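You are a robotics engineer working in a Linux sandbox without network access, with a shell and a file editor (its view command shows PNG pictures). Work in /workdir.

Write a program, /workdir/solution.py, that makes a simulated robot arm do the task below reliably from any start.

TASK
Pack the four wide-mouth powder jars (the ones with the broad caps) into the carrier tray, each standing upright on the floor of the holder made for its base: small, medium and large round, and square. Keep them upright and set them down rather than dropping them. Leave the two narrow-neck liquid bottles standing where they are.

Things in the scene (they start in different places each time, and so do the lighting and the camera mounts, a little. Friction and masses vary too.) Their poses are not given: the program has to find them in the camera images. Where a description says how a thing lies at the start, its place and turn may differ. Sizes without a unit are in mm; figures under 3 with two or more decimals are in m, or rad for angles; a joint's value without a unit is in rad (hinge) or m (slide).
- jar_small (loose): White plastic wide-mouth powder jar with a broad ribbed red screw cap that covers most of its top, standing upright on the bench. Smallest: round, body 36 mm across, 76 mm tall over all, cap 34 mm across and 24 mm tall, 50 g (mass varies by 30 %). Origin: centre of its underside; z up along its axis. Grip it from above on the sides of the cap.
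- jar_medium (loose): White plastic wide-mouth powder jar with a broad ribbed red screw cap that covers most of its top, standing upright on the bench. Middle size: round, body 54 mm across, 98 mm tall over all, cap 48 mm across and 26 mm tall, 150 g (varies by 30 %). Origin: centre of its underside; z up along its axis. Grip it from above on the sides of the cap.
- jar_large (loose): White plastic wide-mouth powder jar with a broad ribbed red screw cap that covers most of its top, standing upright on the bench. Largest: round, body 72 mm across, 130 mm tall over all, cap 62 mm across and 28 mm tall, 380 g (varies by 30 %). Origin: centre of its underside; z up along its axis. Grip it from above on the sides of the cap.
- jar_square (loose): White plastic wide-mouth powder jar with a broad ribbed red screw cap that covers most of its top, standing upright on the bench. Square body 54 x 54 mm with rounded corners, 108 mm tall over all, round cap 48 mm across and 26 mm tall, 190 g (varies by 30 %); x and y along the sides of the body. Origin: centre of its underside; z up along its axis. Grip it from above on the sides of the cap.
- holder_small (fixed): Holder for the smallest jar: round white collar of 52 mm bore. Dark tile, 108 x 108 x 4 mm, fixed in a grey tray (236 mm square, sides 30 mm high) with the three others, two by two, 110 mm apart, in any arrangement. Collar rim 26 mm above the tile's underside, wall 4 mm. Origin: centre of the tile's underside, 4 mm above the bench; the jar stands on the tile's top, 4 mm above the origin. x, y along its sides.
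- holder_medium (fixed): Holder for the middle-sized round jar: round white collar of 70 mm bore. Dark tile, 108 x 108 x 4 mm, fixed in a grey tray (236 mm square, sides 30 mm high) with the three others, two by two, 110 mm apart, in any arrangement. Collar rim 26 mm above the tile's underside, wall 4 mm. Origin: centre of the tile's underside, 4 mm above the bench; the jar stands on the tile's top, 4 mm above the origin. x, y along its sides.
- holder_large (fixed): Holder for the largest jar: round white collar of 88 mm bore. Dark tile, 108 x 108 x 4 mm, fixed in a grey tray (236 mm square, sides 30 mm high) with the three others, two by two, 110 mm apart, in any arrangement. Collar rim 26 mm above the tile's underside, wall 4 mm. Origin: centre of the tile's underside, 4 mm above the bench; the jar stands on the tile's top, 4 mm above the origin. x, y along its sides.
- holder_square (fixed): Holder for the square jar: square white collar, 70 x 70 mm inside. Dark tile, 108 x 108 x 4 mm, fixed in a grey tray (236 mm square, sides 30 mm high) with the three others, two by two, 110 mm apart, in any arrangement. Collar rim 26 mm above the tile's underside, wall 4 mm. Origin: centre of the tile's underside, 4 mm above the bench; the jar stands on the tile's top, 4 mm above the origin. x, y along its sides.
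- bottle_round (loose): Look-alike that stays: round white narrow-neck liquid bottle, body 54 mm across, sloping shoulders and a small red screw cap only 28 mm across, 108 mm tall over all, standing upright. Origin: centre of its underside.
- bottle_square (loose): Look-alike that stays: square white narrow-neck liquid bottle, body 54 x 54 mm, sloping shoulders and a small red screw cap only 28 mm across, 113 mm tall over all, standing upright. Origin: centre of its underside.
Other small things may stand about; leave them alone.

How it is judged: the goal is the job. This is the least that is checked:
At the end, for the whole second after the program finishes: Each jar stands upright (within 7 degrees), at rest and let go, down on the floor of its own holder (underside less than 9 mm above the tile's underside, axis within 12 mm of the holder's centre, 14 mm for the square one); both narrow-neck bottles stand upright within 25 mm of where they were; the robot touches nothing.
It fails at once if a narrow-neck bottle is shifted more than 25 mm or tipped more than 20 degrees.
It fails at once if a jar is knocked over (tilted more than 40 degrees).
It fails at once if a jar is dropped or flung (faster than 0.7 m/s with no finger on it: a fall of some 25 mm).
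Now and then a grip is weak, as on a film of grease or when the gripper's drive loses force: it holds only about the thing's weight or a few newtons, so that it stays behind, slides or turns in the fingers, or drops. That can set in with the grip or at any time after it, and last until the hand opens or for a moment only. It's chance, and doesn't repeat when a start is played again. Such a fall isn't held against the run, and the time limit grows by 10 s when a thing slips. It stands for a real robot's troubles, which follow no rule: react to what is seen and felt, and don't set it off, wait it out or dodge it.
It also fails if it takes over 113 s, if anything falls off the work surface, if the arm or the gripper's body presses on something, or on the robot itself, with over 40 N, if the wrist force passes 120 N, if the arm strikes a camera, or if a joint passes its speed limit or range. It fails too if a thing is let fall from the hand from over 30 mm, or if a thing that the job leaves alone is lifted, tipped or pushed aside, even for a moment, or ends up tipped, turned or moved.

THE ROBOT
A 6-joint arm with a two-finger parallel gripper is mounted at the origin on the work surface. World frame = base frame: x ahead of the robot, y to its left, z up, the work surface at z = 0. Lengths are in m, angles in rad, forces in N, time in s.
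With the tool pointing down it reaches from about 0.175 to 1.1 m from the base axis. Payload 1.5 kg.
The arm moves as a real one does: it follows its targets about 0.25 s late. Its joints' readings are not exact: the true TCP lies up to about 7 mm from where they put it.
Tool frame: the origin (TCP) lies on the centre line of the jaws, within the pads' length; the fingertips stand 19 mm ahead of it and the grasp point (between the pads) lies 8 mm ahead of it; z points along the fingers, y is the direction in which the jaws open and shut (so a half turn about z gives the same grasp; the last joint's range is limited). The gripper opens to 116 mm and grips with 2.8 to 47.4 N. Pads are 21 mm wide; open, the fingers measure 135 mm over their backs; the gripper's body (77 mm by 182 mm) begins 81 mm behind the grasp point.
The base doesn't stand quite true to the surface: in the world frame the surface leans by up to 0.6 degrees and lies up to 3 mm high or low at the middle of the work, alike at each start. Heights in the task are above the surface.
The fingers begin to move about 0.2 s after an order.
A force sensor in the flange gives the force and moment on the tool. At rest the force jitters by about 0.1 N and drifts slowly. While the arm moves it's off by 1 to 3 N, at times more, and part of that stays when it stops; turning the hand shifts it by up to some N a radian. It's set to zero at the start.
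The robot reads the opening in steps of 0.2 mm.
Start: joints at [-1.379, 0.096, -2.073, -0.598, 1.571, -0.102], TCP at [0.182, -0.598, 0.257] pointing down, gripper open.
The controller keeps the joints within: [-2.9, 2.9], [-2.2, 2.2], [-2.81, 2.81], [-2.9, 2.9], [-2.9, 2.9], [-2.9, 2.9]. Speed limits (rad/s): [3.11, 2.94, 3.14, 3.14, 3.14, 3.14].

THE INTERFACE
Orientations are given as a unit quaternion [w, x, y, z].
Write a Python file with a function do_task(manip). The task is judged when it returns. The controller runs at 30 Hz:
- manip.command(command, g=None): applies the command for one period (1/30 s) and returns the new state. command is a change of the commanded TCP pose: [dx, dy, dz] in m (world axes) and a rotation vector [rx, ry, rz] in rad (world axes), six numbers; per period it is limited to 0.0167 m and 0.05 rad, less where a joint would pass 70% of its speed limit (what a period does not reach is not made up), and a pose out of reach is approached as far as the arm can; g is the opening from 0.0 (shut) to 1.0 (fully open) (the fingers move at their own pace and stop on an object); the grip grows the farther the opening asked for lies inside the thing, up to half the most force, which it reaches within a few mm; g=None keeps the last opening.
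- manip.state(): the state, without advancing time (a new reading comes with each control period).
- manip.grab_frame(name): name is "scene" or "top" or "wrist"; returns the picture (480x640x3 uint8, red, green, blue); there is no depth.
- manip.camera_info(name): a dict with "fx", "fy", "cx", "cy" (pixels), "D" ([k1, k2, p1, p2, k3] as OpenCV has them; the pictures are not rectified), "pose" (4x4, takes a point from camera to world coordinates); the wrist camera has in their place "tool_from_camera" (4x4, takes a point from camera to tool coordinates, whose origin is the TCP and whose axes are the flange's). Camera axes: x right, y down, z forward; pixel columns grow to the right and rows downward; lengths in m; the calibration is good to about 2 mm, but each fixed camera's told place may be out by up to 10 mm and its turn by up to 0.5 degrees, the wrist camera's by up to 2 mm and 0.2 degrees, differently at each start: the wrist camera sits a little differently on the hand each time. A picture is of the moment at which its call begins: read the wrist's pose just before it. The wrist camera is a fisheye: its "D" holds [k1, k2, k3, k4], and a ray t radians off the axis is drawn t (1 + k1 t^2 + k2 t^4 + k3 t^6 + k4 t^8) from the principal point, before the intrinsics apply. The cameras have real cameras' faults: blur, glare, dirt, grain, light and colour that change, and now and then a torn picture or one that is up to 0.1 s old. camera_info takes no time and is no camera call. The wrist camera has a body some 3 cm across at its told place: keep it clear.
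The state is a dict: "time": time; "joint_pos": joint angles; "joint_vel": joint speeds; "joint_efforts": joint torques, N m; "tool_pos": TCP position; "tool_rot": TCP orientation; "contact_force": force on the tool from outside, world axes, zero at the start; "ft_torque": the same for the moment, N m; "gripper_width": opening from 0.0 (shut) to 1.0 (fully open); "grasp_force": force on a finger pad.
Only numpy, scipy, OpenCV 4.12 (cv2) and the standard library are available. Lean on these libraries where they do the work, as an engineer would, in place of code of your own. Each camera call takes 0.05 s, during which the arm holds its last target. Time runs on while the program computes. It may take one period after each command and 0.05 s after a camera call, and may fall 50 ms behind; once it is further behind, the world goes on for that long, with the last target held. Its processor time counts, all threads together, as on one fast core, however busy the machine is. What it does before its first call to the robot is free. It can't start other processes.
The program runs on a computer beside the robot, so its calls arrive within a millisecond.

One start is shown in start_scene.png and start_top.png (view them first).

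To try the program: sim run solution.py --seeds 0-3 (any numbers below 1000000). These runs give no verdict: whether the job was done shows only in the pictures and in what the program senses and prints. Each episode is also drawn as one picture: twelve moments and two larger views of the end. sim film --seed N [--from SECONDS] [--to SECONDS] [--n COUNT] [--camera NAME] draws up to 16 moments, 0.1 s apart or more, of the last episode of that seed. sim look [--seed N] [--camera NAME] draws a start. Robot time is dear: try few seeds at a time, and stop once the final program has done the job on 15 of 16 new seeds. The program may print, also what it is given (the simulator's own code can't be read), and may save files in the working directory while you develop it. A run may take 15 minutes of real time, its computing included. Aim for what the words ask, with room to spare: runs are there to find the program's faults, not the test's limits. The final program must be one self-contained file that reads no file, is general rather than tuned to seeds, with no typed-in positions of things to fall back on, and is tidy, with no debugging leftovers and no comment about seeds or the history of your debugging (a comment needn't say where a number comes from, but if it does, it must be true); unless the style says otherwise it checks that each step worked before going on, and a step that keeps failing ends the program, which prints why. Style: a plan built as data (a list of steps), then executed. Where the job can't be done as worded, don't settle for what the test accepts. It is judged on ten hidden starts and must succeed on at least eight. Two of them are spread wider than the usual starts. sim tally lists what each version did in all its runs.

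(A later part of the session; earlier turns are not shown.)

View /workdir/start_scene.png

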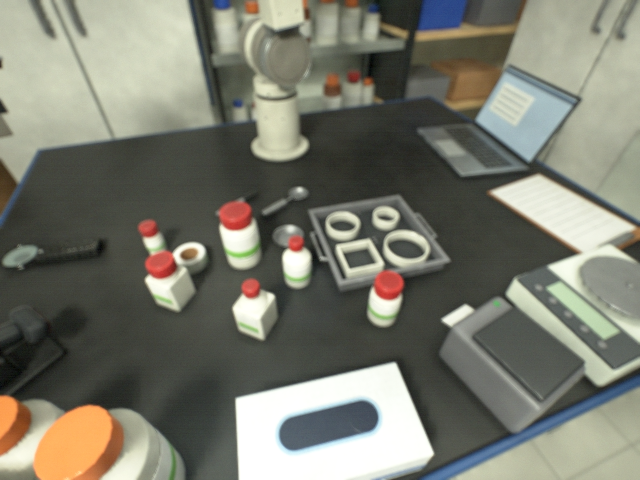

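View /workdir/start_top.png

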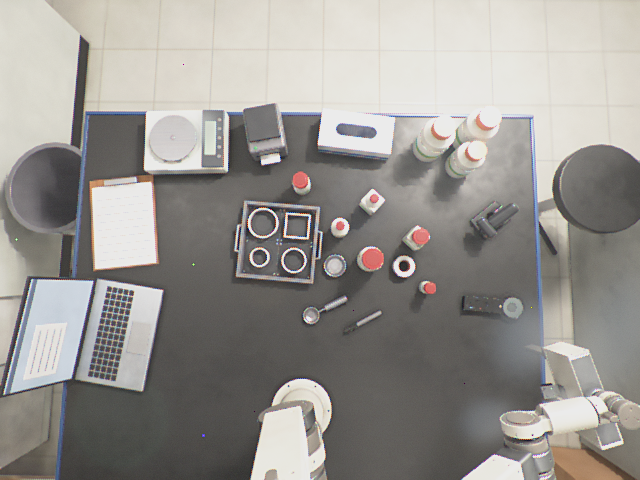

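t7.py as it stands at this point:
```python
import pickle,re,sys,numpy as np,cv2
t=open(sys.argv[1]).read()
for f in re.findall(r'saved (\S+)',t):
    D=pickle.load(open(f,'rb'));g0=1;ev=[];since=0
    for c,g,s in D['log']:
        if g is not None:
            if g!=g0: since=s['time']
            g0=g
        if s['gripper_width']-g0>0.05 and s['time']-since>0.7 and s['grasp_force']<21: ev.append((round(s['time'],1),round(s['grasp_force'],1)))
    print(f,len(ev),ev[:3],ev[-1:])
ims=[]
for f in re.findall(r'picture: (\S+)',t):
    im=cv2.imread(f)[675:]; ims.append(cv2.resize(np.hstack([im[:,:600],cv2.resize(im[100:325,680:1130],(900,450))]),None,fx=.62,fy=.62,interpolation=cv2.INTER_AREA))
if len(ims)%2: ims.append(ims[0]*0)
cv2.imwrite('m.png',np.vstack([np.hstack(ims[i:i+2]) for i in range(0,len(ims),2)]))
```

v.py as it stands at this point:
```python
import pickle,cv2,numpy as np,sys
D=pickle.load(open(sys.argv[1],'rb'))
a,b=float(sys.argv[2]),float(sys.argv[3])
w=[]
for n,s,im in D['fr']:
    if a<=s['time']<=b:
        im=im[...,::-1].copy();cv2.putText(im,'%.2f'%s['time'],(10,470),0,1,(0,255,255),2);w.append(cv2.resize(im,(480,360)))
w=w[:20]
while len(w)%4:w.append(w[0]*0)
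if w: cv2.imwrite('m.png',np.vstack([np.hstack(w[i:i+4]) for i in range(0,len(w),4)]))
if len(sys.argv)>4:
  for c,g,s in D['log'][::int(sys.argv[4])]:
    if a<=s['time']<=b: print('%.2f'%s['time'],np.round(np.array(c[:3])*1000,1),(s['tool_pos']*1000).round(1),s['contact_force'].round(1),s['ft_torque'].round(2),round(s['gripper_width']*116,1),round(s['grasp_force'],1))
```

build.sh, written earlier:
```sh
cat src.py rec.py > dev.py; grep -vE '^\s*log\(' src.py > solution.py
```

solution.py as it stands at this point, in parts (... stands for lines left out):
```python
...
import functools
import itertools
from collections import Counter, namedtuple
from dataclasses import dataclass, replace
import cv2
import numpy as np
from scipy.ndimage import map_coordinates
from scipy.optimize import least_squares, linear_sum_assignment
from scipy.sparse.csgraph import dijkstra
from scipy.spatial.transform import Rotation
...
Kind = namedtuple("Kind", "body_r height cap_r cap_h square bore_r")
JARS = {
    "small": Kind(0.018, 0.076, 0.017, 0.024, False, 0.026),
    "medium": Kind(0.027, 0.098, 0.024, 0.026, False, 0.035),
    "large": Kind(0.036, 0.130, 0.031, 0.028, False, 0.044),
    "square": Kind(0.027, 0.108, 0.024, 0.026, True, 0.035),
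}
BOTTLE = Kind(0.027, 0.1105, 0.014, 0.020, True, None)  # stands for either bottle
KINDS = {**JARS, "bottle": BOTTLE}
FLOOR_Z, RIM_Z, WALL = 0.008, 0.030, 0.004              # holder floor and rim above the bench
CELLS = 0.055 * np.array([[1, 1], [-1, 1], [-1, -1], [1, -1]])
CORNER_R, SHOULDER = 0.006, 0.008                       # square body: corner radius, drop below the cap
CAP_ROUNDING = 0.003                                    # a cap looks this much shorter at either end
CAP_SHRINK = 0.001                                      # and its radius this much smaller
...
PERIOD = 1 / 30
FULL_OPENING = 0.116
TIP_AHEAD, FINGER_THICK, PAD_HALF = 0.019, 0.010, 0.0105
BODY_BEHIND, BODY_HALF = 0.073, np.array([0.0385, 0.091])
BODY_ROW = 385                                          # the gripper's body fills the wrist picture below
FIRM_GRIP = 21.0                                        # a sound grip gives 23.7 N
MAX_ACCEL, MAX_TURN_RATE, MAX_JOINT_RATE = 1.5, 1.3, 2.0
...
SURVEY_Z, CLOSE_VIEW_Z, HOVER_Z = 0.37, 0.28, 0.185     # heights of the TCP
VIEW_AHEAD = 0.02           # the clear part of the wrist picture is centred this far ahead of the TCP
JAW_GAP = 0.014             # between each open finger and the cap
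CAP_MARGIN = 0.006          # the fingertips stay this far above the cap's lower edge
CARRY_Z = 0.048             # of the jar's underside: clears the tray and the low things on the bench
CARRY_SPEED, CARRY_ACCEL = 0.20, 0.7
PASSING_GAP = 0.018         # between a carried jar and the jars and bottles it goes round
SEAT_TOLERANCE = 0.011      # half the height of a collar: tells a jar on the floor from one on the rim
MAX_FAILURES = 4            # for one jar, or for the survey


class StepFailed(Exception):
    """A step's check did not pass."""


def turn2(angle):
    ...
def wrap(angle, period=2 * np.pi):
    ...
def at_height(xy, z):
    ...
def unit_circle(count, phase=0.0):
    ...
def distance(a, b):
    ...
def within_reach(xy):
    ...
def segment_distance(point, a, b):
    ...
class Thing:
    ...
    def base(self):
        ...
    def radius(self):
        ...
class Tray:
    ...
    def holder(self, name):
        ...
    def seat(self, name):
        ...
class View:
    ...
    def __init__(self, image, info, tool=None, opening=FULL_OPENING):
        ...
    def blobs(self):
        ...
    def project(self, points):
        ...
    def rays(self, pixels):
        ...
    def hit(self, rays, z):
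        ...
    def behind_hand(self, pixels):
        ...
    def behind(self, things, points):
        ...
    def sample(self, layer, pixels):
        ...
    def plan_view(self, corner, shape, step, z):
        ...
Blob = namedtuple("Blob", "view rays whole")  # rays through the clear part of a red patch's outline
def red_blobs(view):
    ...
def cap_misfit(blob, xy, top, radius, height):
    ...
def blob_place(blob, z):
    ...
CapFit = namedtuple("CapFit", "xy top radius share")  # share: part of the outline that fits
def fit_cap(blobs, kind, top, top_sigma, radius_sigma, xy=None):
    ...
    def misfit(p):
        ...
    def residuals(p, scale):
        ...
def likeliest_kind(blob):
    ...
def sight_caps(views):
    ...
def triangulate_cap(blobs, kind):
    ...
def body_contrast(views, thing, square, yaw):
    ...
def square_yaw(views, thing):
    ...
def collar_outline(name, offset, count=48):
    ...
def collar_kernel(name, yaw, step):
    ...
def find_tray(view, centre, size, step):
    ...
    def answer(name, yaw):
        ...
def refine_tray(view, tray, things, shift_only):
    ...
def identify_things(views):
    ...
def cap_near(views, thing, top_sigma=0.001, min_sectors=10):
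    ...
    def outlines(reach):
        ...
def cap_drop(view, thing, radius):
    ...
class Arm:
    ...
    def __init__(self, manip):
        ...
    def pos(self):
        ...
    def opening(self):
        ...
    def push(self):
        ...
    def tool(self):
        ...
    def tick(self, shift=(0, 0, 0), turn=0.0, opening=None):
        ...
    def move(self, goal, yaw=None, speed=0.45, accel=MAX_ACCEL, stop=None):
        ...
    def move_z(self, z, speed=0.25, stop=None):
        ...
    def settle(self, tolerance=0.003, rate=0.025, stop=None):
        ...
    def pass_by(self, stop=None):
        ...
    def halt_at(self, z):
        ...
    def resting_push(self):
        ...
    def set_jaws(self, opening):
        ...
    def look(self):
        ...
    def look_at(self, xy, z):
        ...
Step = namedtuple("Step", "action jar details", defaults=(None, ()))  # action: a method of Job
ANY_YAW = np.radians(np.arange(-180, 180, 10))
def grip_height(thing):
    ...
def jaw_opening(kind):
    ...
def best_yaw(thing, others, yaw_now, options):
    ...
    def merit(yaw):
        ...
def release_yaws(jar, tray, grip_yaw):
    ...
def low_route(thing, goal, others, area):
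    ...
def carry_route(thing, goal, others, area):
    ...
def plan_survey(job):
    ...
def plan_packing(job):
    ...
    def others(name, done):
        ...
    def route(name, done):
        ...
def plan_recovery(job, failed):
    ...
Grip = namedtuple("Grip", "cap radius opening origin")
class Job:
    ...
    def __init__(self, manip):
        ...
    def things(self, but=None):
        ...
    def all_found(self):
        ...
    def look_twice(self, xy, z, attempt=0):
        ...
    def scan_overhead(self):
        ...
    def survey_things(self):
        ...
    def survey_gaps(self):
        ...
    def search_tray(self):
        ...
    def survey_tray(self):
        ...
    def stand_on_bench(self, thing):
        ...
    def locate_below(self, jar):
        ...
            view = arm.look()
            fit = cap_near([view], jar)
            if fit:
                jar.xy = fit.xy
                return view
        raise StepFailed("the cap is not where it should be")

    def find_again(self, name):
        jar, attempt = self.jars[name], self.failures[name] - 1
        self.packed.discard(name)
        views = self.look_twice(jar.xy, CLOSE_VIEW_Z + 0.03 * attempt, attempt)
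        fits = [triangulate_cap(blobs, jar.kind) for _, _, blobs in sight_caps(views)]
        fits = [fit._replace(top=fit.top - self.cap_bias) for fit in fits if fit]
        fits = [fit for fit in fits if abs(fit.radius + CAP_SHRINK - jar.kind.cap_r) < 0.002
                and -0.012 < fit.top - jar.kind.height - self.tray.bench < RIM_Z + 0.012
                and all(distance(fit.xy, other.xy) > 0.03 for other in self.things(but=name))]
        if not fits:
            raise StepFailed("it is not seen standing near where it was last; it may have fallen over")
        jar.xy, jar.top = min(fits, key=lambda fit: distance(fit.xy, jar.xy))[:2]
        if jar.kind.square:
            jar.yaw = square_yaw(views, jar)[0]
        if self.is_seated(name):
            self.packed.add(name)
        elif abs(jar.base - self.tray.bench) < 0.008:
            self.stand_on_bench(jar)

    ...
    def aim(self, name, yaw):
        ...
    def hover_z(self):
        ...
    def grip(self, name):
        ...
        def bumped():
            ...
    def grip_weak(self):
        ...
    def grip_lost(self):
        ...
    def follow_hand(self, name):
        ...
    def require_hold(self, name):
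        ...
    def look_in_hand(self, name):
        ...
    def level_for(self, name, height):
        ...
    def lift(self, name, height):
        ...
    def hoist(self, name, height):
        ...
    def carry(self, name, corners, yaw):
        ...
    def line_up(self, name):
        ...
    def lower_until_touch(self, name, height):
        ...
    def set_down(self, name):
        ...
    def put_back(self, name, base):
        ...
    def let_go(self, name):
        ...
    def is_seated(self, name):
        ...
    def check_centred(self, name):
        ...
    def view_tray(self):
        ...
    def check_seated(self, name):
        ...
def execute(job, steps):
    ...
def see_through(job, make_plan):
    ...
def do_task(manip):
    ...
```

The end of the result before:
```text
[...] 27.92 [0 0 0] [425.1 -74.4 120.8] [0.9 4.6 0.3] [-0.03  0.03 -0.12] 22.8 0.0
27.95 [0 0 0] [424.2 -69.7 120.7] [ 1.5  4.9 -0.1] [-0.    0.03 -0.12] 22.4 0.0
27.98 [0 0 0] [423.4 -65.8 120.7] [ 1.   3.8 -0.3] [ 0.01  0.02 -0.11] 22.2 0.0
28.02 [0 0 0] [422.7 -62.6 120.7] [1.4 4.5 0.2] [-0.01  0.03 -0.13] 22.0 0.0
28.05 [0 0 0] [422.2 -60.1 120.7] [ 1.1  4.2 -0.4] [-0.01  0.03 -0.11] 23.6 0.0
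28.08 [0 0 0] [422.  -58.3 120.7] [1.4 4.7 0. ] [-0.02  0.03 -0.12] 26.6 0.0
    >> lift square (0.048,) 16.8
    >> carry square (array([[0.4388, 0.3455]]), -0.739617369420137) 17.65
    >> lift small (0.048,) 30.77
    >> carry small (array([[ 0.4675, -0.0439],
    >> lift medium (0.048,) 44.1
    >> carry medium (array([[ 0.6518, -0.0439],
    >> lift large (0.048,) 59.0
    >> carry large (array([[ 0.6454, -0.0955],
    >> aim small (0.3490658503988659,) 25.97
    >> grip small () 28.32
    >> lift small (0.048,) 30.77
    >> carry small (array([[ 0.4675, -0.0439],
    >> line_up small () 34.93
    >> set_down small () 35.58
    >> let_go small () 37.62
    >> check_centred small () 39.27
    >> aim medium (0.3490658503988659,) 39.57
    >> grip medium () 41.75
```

```bash
cd /workdir; python3 - <<'E'
s=open('src.py').read()
def rep(x,y):
    global s
    assert s.count(x)==1,(s.count(x),x)
    s=s.replace(x,y)
rep('''        jar, attempt = self.jars[name], self.failures[name] - 1
        self.packed.discard(name)
        views = self.look_twice(jar.xy, CLOSE_VIEW_Z + 0.03 * attempt, attempt)
''','''        """Look for a jar where it was last known to be and, failing that, back along its way."""
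        jar, attempt = self.jars[name], self.failures[name] - 1
        self.packed.discard(name)
        views, fits = [], []
        for spot, z in ((jar.xy, CLOSE_VIEW_Z), ((jar.xy + self.homes[name].xy) / 2, SURVEY_Z)):
            if not fits:
                views = self.look_twice(spot, z, attempt)
                fits = self.stray_caps(name, views)
''')
i=s.index("        fits = [triangulate_cap(blobs, jar.kind)"); j=s.index('        if not fits:\n            raise')
s=s[:i]+s[j:]
rep('''    def find_again''','''    def stray_caps(self, name, views):
        """Upright caps of a jar's size that belong to none of the other things."""
        kind = self.jars[name].kind
        fits = [triangulate_cap(blobs, kind) for _, _, blobs in sight_caps(views)]
        fits = [fit._replace(top=fit.top - self.cap_bias) for fit in fits if fit]
        return [fit for fit in fits if abs(fit.radius + CAP_SHRINK - kind.cap_r) < 0.002
                and -0.012 < fit.top - kind.height - self.tray.bench < RIM_Z + 0.012
                and all(distance(fit.xy, other.xy) > 0.03 for other in self.things(but=name))]

    def find_again''')
rep("it is not seen standing near where it was last; it may","the jar is not seen standing anywhere along its way; it may")
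open('src.py','w').write(s)
open('injC.py','w').write(s+'''
_l=Job.line_up; C=Counter()
def l(self,name):
    _l(self,name); C['l']+=1
    if C['l'] in (1,3):
        k=self.jars[name].kind
        self.arm.set_jaws(2*k.cap_r+0.006); self.arm.set_jaws(2*k.cap_r-0.012)
Job.line_up=l
'''+open('rec.py').read())
E
sh build.sh; sim run injC.py --seeds 107 > o6.txt; grep -E "^seed|peaks|failed|Giving|All four|>> aim|seat |rror" o6.txt | cut -c1-150; sed -n 328,640p solution.py
```

```text
seed 107: ran (68.78 s, 0.74 s of it while the program computed)
  peaks (forces smoothed over 0.04 s; joint_speed as a share of its limit): {'wrist_N': 11.25, 'joint_speed': 0.45}
    >> aim large (0.0,) 8.03
    18.4 s: set_down (large) failed: the jar has left the fingers
    seat large [-0.0018 -0.0074] -0.0005070202755061426
    >> aim small (0.0,) 21.91
    seat small [ 0.0002 -0.0006] 0.0
    >> aim medium (0.8726646259971648,) 36.09
    46.4 s: set_down (medium) failed: the jar has left the fingers
    seat medium [0.0055 0.002 ] 0.0005760004649913719
    >> aim square (0.0,) 50.46
    seat square [-0.0015  0.0005] 0.0
    seat small [ 0.0019 -0.0005] -0.0014809190667755961
    seat medium [0.0053 0.0024] -0.0009981720270301614
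    seat large [-0.0017 -0.0074] -0.0014713522775601506
    seat square [ 0.0006 -0.0017] -9.287793756816709e-05
    All four jars stand in their holders.
seed 107 drawn, picture: /workdir/pics/film_34_107.png
    weights = np.maximum(scores - (scores.max() - 0.25 * np.ptp(scores)), 0) + 1e-9
    yaw = np.angle(np.sum(weights * np.exp(4j * yaws))) / 4
    return yaw, scores.max() - body_contrast(views, thing, False, 0.0)


def collar_outline(name, offset, count=48):
    """Points on a collar, offset outward from its bore, and their outward normals."""
    half = JARS[name].bore_r + offset
    if JARS[name].square:
        along = np.linspace(-0.85, 0.85, count // 4)
        side = half * np.stack([np.ones_like(along), along], 1)
        turns = [turn2(k * np.pi / 2) for k in range(4)]
        return np.vstack([side @ t.T for t in turns]), np.repeat([t[:, 0] for t in turns], len(along), 0)
    return half * unit_circle(count), unit_circle(count)


def collar_kernel(name, yaw, step):
    """A filter that answers to a thin bright collar on a darker ground."""
    n = int(0.06 / step)
    kernel = np.zeros((2 * n + 1, 2 * n + 1), np.float32)
    for offset, weight in ((WALL / 2, 1.0), (WALL / 2 - 0.008, -0.5), (WALL / 2 + 0.008, -0.5)):
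        points = collar_outline(name, offset, 240)[0] @ turn2(yaw).T
        np.add.at(kernel, tuple(np.rint(points / step + n).astype(int).T), weight / len(points))
    return kernel


def find_tray(view, centre, size, step):
    """Search a level patch for the four collars; returns the tray, or None if one of them is faint."""
    shape = tuple(8 * int(s / step / 8) for s in size)
    corner = np.asarray(centre) - step * np.array(shape) / 2
    grey = view.plan_view(corner, shape, step, RIM_Z - 0.004)
    width = 2 * int(0.008 / step) + 3
    ridges = cv2.morphologyEx(grey, cv2.MORPH_TOPHAT, np.ones((width, width), np.uint8))
    ridges = cv2.GaussianBlur(ridges / (ridges + 40), (0, 0), 0.7)

    def answer(name, yaw):
        return cv2.dilate(cv2.filter2D(ridges, -1, collar_kernel(name, yaw, step)), np.ones((2, 2), np.uint8))

    answers = {name: answer(name, 0.0) for name in JARS}
    best = (-np.inf, None, None)
    for yaw in np.radians(np.arange(-45, 45, 3)):
        answers["square"] = answer("square", yaw)
        stack = np.array(list(answers.values()))
        any_collar = np.sqrt(np.maximum(stack.max(axis=0), 0))
        shifts = np.rint(CELLS @ turn2(yaw).T / step).astype(int)
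        total = sum(np.roll(any_collar, -shift, (0, 1)) for shift in shifts)
        peak = np.array(np.unravel_index(total.argmax(), shape))
        table = np.array([stack[:, i, j] for i, j in (peak + shifts) % shape])
        cells, kinds = linear_sum_assignment(table, maximize=True)
        scores = table[cells, kinds]
        merit = scores.mean() + scores.min()
        if merit > best[0]:
            names = tuple(list(answers)[k] for k in kinds)
            best = (merit, Tray(corner + step * (peak - 0.5), yaw, names), scores.min())
    return best[1] if best[2] > 0.2 else None


def refine_tray(view, tray, things, shift_only):
    """Fit the tray to the rim edges seen against the dark tiles; also returns how many fit."""
    # The unknowns: x, y, yaw, height, and how far blur swells a bright edge.
    prior = np.diag([0.2, 0.2, 1.0, 10.0, 3.0] if shift_only else [0.2, 0.2, 0.02, 0.1, 3.0])
    for search in (0.007, 0.004, 0.003):
        offsets = np.arange(-search, search + 1e-6, 0.0005)
        rows, gaps = [], []
        for name, outer in itertools.product(tray.names, (False, True)):
            points, normals = (a @ turn2(tray.yaw).T for a in collar_outline(name, WALL * outer))
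            points, to_dark = points + tray.holder(name), normals * (1 if outer else -1)
            lean = np.sum((points - view.origin[:2]) * to_dark, 1) / (view.origin[2] - RIM_Z)
            probes = points[:, None] + offsets[:, None] * to_dark[:, None]
            profile = view.sample(view.grey, view.project(at_height(probes, tray.bench + RIM_Z)))
            fall = np.nan_to_num(profile[:, :-2] - profile[:, 2:])
            k = fall.argmax(axis=1)
            # Where an edge faces the camera, the collar's white wall shows beyond it.
            good = (lean > -0.03) & (fall.max(axis=1) > 6) & (k > 0) & (k < fall.shape[1] - 1)
            good &= ~view.behind(things, at_height(points + 0.002 * to_dark, tray.bench + RIM_Z))
            arm = points - tray.xy
            swing = arm[:, 0] * to_dark[:, 1] - arm[:, 1] * to_dark[:, 0]
            rows.append(np.column_stack([to_dark, swing, lean, np.ones(len(k))])[good])
            gaps.append(offsets[k + 1][good])
        A, gap = np.vstack([*rows, prior]), np.concatenate([*gaps, np.zeros(5)])
        p = least_squares(lambda p: A @ p - gap, np.zeros(5), lambda p: A.copy(), loss="cauchy",
                          f_scale=0.001, x_scale=0.001, gtol=1e-12).x
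        tray = Tray(tray.xy + p[:2], tray.yaw + p[2], tray.names, tray.bench + p[3])
    return tray, int(np.sum(np.abs(A @ p - gap)[:-5] < 0.001))


def identify_things(views):
    """The jars by name, and the bottles, that the wrist views pin down."""
    jars, bottles, doubts = {}, [], {}
    for _, guess, blobs in sight_caps(views):
        fit = triangulate_cap(blobs, guess)
        if fit is None:
            continue
        doubt = {name: np.hypot((fit.radius + CAP_SHRINK - kind.cap_r) / 0.001, (fit.top - kind.height) / 0.006)
                 for name, kind in KINDS.items()}
        name, yaw = min(doubt, key=doubt.get), 0.0
        if doubt[name] > 4:
            continue
        if name in ("medium", "square"):
            yaw, lead = square_yaw([b.view for b in blobs], Thing(KINDS[name], fit.xy, fit.top))
            name = "square" if lead > 5 else "medium"
        thing = Thing(KINDS[name], fit.xy, fit.top, yaw)
        if name == "bottle":
            bottles.append(thing)
        elif doubt[name] < doubts.get(name, np.inf):
            jars[name], doubts[name] = thing, doubt[name]
    return jars, bottles


def cap_near(views, thing, top_sigma=0.001, min_sectors=10):
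    """Fit the cap of a thing that stands about where it is thought to; None if it is not seen there."""
    kind, fit = thing.kind, CapFit(thing.xy, thing.top, thing.kind.cap_r, 0.0)

    def outlines(reach):
        near = [(blob, np.abs(cap_misfit(blob, *fit[:3], kind.cap_h)) < reach)
                for view in views for blob in view.blobs]
        return [blob._replace(rays=blob.rays[keep]) for blob, keep in near if keep.any()]

    if not outlines(0.012):
        return None
    fit = fit_cap(outlines(0.012), kind, thing.top, top_sigma, 0.001, thing.xy)
    sectors = set()
    for blob in outlines(0.0015):
        x, y = (blob.view.hit(blob.rays, fit.top - kind.cap_h / 2) - fit.xy).T
        sectors.update(np.arctan2(y, x) // (np.pi / 8))
    right_size = abs(fit.radius + CAP_SHRINK - kind.cap_r) < 0.0025
    return fit if right_size and len(sectors) >= min_sectors else None  # of 16 round the outline


def cap_drop(view, thing, radius):
    """How far below its recorded place a cap is seen; zero if its outline is not clear."""
    drops = np.arange(-0.014, 0.024, 0.001)
    support = np.zeros(len(drops))
    for blob, (i, drop) in itertools.product(view.blobs, enumerate(drops)):
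        misfit = cap_misfit(blob, thing.xy, thing.top - drop, radius, thing.kind.cap_h)
        support[i] += np.sum(np.exp(-(misfit / 0.001) ** 2))
    return drops[support.argmax()] if support.max() > 15 else 0.0


# ---------------------------------------------------------------------- motion

class Arm:
    """Smooth moves of the tool, which points down and is turned by a yaw."""

    def __init__(self, manip):
        self.manip = manip
        self.state = manip.state()
        self.target = np.array(self.state["tool_pos"])
        self.yaw = np.arctan2(*self.tool()[[1, 0], 0])

    @property
    def pos(self):
        return np.array(self.state["tool_pos"])

    @property
    def opening(self):
        return self.state["gripper_width"] * FULL_OPENING

    @property
    def push(self):
        return self.state["contact_force"][2]

    def tool(self):
        pose = np.eye(4)
        pose[:3, :3] = Rotation.from_quat(self.state["tool_rot"], scalar_first=True).as_matrix()
        pose[:3, 3] = self.pos
        return pose

    def tick(self, shift=(0, 0, 0), turn=0.0, opening=None):
        g = None if opening is None else min(opening / FULL_OPENING, 1.0)
        self.state = self.manip.command([*shift, 0, 0, turn], g)
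        self.target = self.target + shift
        self.yaw += turn

    def move(self, goal, yaw=None, speed=0.45, accel=MAX_ACCEL, stop=None):
        """Send the target along a straight line; returns False if stop() cut the move short."""
        shift, turn = goal - self.target, 0.0 if yaw is None else yaw - self.yaw
        length = np.linalg.norm(shift)
        swing = length / max(segment_distance(np.zeros(2), self.target[:2], np.asarray(goal[:2])), 0.15)
        duration = max(1.5 * length / speed, np.sqrt(6 * length / accel),
                       1.5 * abs(turn) / MAX_TURN_RATE, 1.5 * (abs(turn) + swing) / MAX_JOINT_RATE)
        u = np.linspace(0, 1, int(duration / PERIOD) + 2)
        for part in np.diff(3 * u ** 2 - 2 * u ** 3):
            self.tick(part * shift, part * turn)
            if stop and stop():
                return False
        return True

    def move_z(self, z, speed=0.25, stop=None):
        return self.move(at_height(self.target[:2], z), speed=speed, stop=stop)

    def settle(self, tolerance=0.003, rate=0.025, stop=None):
        """Wait for the arm to catch up with its target; returns False if stop() came first."""
        for _ in range(45):
            if (distance(self.pos, self.target) < tolerance
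                    and np.abs(self.state["joint_vel"]).max() < rate):
                break
            self.tick()
            if stop and stop():
                return False
        return True

    def pass_by(self, stop=None):
        """Wait only until the arm is near enough to its target to start the next leg."""
        return self.settle(0.008, np.inf, stop)

    def halt_at(self, z):
        """Pull the target, which runs ahead of the arm, back to height z."""
        while abs(z - self.target[2]) > 1e-6:
            self.tick((0, 0, np.clip(z - self.target[2], -0.015, 0.015)))

    def resting_push(self):
        """The upward force on the resting tool, against which a touch is felt."""
        readings = []
        for _ in range(3):
            self.tick()
            readings.append(self.push)
        return np.mean(readings)

    def set_jaws(self, opening):
        """Order an opening and wait until the fingers reach it or stop on something."""
        history = []
        for _ in range(60):
            self.tick(opening=opening)
            history.append(self.opening)
            if abs(self.opening - opening) < 0.003 or (len(history) > 12 and np.ptp(history[-4:]) < 0.0003):
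                break

    def look(self):
        self.state = self.manip.state()
        tool, opening = self.tool(), self.opening
        return View(self.manip.grab_frame("wrist"), self.manip.camera_info("wrist"), tool, opening)

    def look_at(self, xy, z):
        """Go to where the wrist camera has xy in the clear part of its picture, and look."""
        spot = np.subtract(xy, (VIEW_AHEAD, 0))
        spot *= np.clip(np.linalg.norm(spot), 0.25, 0.75) / np.linalg.norm(spot)
        self.move(at_height(spot, z), 0.0)
        self.settle(0.006)
        return self.look()


# -------------------------------------------------------------------- planning

Step = namedtuple("Step", "action jar details", defaults=(None, ()))  # action: a method of Job
ANY_YAW = np.radians(np.arange(-180, 180, 10))


def grip_height(thing):
    return thing.top - thing.kind.cap_h + CAP_MARGIN + TIP_AHEAD


def jaw_opening(kind):
    return 2 * (kind.cap_r + JAW_GAP)


def best_yaw(thing, others, yaw_now, options):
    """Of the optional yaws, one that keeps the open hand clear of the others with little turning."""
    fingers = np.array([PAD_HALF, jaw_opening(thing.kind) / 2 + FINGER_THICK])
    parts = ((fingers, grip_height(thing) - TIP_AHEAD), (BODY_HALF, grip_height(thing) + BODY_BEHIND))

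    def merit(yaw):
        gaps = [0.03]
        for other, (half, underside) in itertools.product(others, parts):
            offset = np.abs((other.xy - thing.xy) @ turn2(yaw))
            aside = np.linalg.norm(np.maximum(offset - half, 0)) - other.radius
            gaps.append(max(aside, underside - other.top))
        return min(gaps) - 0.004 * abs(yaw - yaw_now)

    azimuth = np.arctan2(thing.xy[1], thing.xy[0])
    return max((yaw for yaw in options if abs(yaw - azimuth) < 2.0), key=merit)


def release_yaws(jar, tray, grip_yaw):
    """The yaws at which a jar gripped at grip_yaw may be set down: a square one lines up with the tray."""
    if not jar.kind.square:
        return ANY_YAW
    return grip_yaw + wrap(tray.yaw - jar.yaw, np.pi / 2) + np.pi / 2 * np.arange(-2, 3)


def low_route(thing, goal, others, area):
    """Corners of a short way round the others that keeps within area; None if there is none."""
    centres = np.array([other.xy for other in others])
    own = max(thing.radius, thing.kind.cap_r + FINGER_THICK + 0.002)
    radii = np.array([other.radius for other in others]) + own + PASSING_GAP
    corners = (centres[:, None] + 1.06 * radii[:, None, None] * unit_circle(12)).reshape(-1, 2)
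    corners = [c for c in corners if cv2.pointPolygonTest(area, 1000 * c, True) > -10]
    nodes = np.array([thing.xy, goal, *corners])
    # Leaving or reaching a place that is closer than this to a neighbour is allowed.
    allowed = np.minimum(radii, np.linalg.norm(nodes[:, None] - centres, axis=2) - 0.001)
    allowed[2:] = radii
    gaps = segment_distance(centres, nodes[:, None, None], nodes[None, :, None])
    free = np.all(gaps >= np.minimum(allowed[:, None], allowed[None]), axis=2)
    lengths = np.linalg.norm(nodes[:, None] - nodes, axis=2) + 0.05
    costs, previous = dijkstra(lengths * free, indices=0, return_predecessors=True)
    if costs[1] > lengths[0, 1] + 0.4:
        return None
    route = [1]
    while previous[route[0]] > 0:
        route.insert(0, previous[route[0]])
    return nodes[route]


def carry_route(thing, goal, others, area):
    """Height for the jar's underside, corners to pass, and a cost: round the others, else over them."""
    route = low_route(thing, goal, others, area)
    if route is not None:
        legs = np.linalg.norm(np.diff([thing.xy, *route], axis=0), axis=1)
        return CARRY_Z, route, np.sum(legs + 0.05)
    below = [other.top for other in others
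             if segment_distance(other.xy, thing.xy, goal) < other.radius + thing.radius + 0.04]
    return max(below, default=RIM_Z) + 0.025, [goal], distance(goal, thing.xy) + 1.0
```

```bash
cd /workdir; grep -n "log(" solution.py; md5sum solution.py; sim run solution.py --seeds 500-507 > f1.txt; grep -v drawn f1.txt | cut -c1-170; python3 t7.py f1.txt
```

View /workdir/m.png

```text
271:    kind, xy, radius, length = min(places, key=lambda p: abs(np.log(p[2] / p[0].cap_r + 1e-9)))
d1b905acb73257387c7671cba5a5922b  solution.py
seed 500: ran (63.48 s, 0.58 s of it while the program computed)
  peaks (forces smoothed over 0.04 s; joint_speed as a share of its limit): {'wrist_N': 12.49, 'joint_speed': 0.31}
  printed:
    All four jars stand in their holders.
seed 501: ran (74.68 s, 0.6 s of it while the program computed)
  peaks (forces smoothed over 0.04 s; joint_speed as a share of its limit): {'wrist_N': 16.18, 'joint_speed': 0.44}
  printed:
    41.5 s: lift (large) failed: the grip has gone weak
    All four jars stand in their holders.
seed 502: ran (68.12 s, 0.75 s of it while the program computed)
  peaks (forces smoothed over 0.04 s; joint_speed as a share of its limit): {'wrist_N': 12.86, 'joint_speed': 0.34}
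  printed:
    All four jars stand in their holders.
seed 503: ran (83.43 s, 0.66 s of it while the program computed)
  peaks (forces smoothed over 0.04 s; joint_speed as a share of its limit): {'wrist_N': 14.12, 'joint_speed': 0.41}
  printed:
    13.0 s: lift (medium) failed: the grip has gone weak
    61.7 s: lift (small) failed: the grip has gone weak
    All four jars stand in their holders.
seed 504: ran (78.22 s, 0.78 s of it while the program computed)
  peaks (forces smoothed over 0.04 s; joint_speed as a share of its limit): {'wrist_N': 12.3, 'joint_speed': 0.37}
  printed:
    12.0 s: lift (small) failed: the grip has gone weak
    21.4 s: lift (small) failed: the grip has gone weak
    All four jars stand in their holders.
seed 505: ran (63.23 s, 0.56 s of it while the program computed)
  peaks (forces smoothed over 0.04 s; joint_speed as a share of its limit): {'wrist_N': 13.05, 'joint_speed': 0.47}
  printed:
    All four jars stand in their holders.
seed 506: ran (88.23 s, 7.82 s of it while the program computed)
  peaks (forces smoothed over 0.04 s; joint_speed as a share of its limit): {'wrist_N': 1.24, 'joint_speed': 0.39}
  printed:
    19.3 s: survey_gaps (scene) failed: found only the jars ['small'] and 1 bottles
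    34.9 s: survey_gaps (scene) failed: found only the jars ['small', 'large'] and 1 bottles
    51.6 s: survey_gaps (scene) failed: found only the jars ['small', 'large', 'square'] and 1 bottles
    69.9 s: survey_gaps (scene) failed: found only the jars ['small', 'large', 'square'] and 1 bottles
    86.3 s: survey_gaps (scene) failed: found only the jars ['small', 'large', 'square'] and 2 bottles
    Giving up: survey_gaps (scene) keeps failing.
seed 507: ran (70.67 s, 0.62 s of it while the program computed)
  peaks (forces smoothed over 0.04 s; joint_speed as a share of its limit): {'wrist_N': 15.3, 'joint_speed': 0.43}
  printed:
    24.7 s: lift (large) failed: the grip has gone weak
    All four jars stand in their holders.
8 run
```

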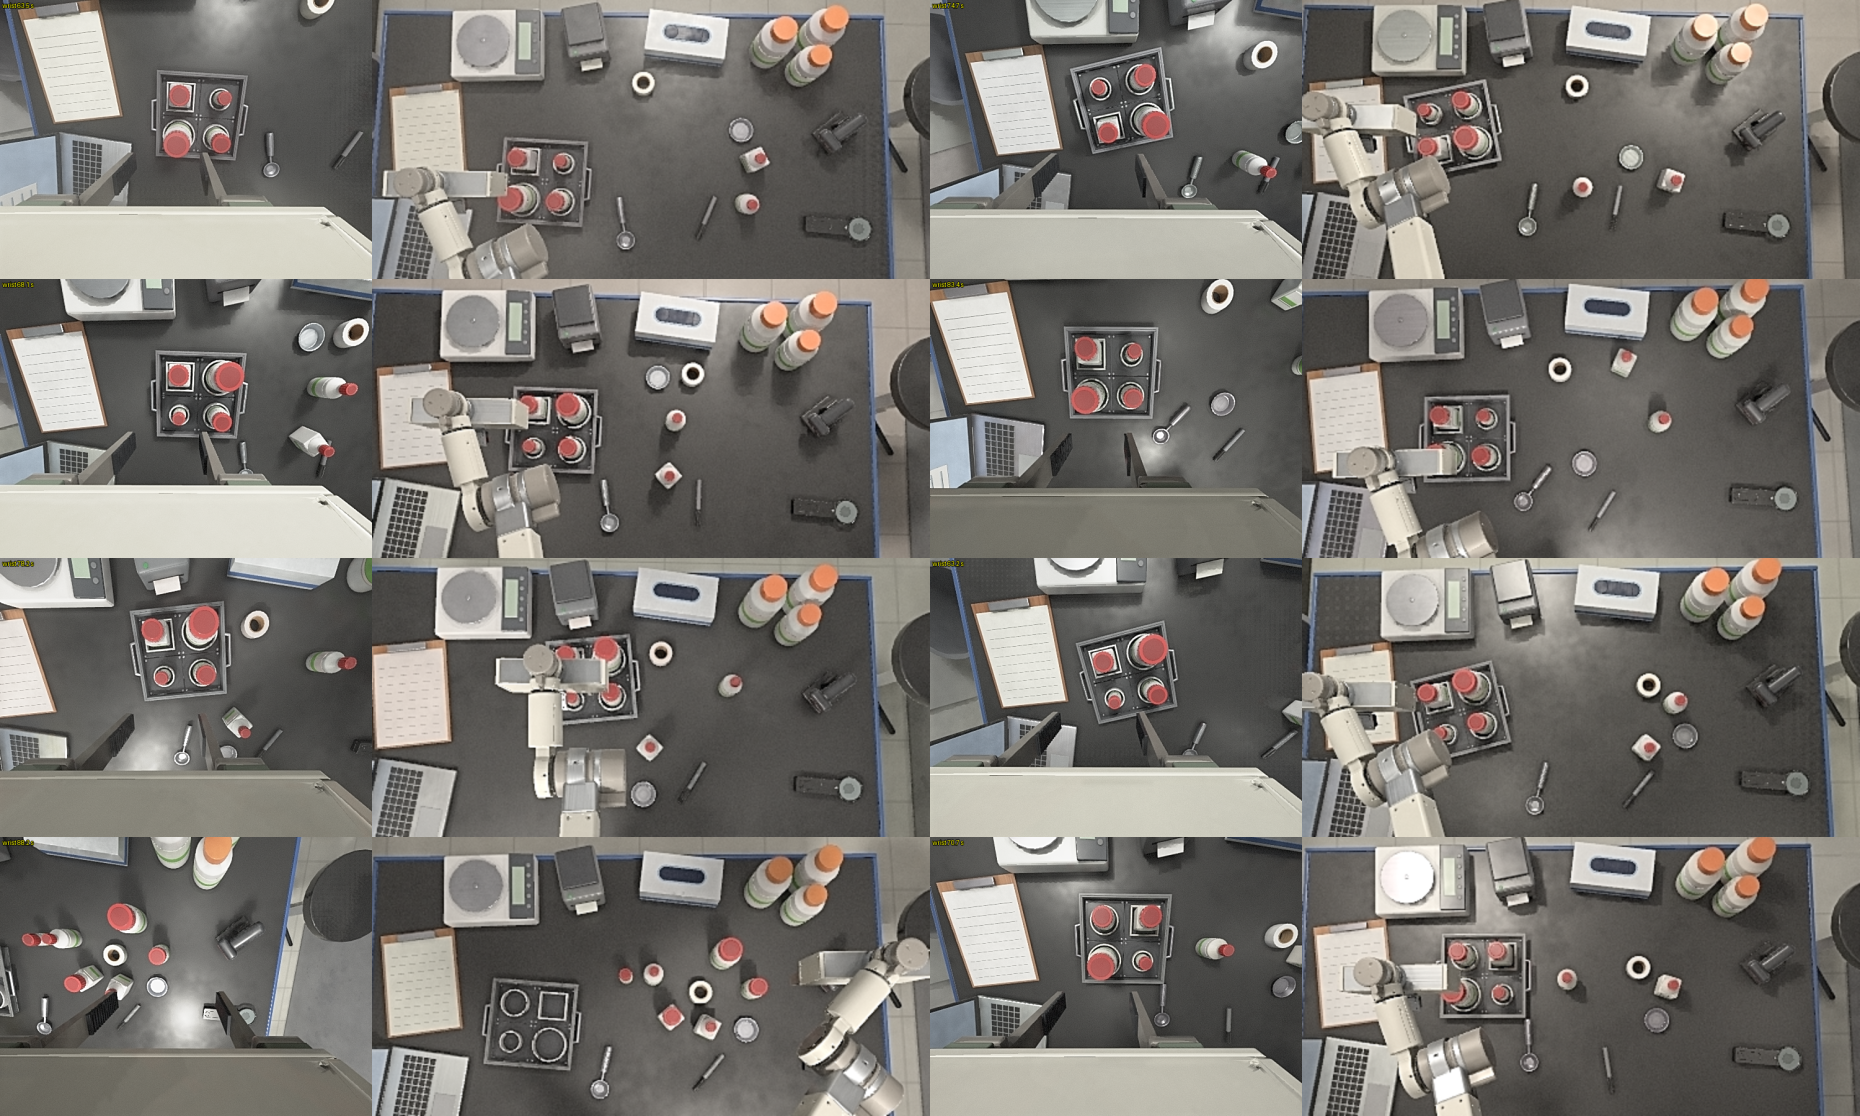

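```bash
cd /workdir; python3 - <<'E'
import pickle,glob,numpy as np
for f in glob.glob('d/r_*'):
    D=pickle.load(open(f,'rb'));on=False;out=[];cur=[]
    for c,g,s in D['log']:
        if not on and s['grasp_force']>23 and g is None: on=True;cur=[]
        if on:
            if g is not None: on=False; out.append(round(min(cur),1))
            else: cur.append(s['grasp_force'])
    print(f,out)
E
sed 's/MAX_FAILURES = 4/MAX_FAILURES = 0/' dev.py > dev0.py; sim run dev0.py --seeds 506 | cut -c1-200 > o7.txt; cat o7.txt; f=$(grep -o 'd/r_[0-9]*.pkl' o7.txt); python3 v.py $f 0 30
```

View /workdir/m.png

```text
d/r_4986.pkl [23.7, 23.7, 23.7, 23.7]
d/r_35359.pkl [23.7, 23.7, 23.7, 23.7]
d/r_31535.pkl [23.7, 23.7, 23.7, 23.7]
d/r_351.pkl [23.7, 23.7, 23.7, 23.6]
d/r_450.pkl [23.7, 23.7, 23.7, 23.7]
d/r_22976.pkl [23.7, 23.7, 23.7, 23.7]
d/r_7071.pkl [23.7, 23.7, 23.7, 23.7]
d/r_11415.pkl [23.7, 23.7, 23.7, 23.7]
d/r_66788.pkl [23.7, 23.7, 23.7, 23.7]
d/r_6069.pkl [23.7, 23.7, 23.7, 23.7]
d/r_31407.pkl [23.7, 23.7, 23.7, 23.7]
d/r_27907.pkl [23.7, 23.7, 23.7, 23.7]
d/r_9484.pkl [23.7, 23.7, 23.7, 23.7]
d/r_81375.pkl [23.7, 19.7, 23.7, 23.7, 23.7, 23.7]
d/r_9635.pkl [23.7, 23.7, 23.7, 23.7]
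d/r_90694.pkl [3.4, 23.7, 0.0]
d/r_54180.pkl [23.7, 23.7, 23.7, 23.7]
d/r_52543.pkl [23.7, 23.7, 23.7, 23.7]
d/r_67634.pkl [23.7, 23.7, 23.7, 23.7, 23.7, 23.7, 23.7]
seed 506: ran (20.81 s, 0.79 s of it while the program computed)
  peaks (forces smoothed over 0.04 s; joint_speed as a share of its limit): {'wrist_N': 1.1, 'joint_speed': 0.23}
  printed:
    >> scan_overhead None () 0.0
    find (0.9178008, Tray(xy=array([0.4505, 0.2715]), yaw=-0.10471975511965978, names=('medium', 'small', 'large', 'square'), bench=0.0), 0.450684)
    >> survey_things None () 0.0
    >> survey_gaps None () 5.82
    [('small', array([ 0.587 , -0.0017]), 0.0795)] [(array([ 0.591 , -0.0797]), 0.1111)]
    19.3 s: survey_gaps (scene) failed: found only the jars ['small'] and 1 bottles
    Giving up: survey_gaps (scene) keeps failing.
    saved d/r_73834.pkl t 19.5083
seed 506 drawn, picture: /workdir/pics/film_43_506.png
1 run
```

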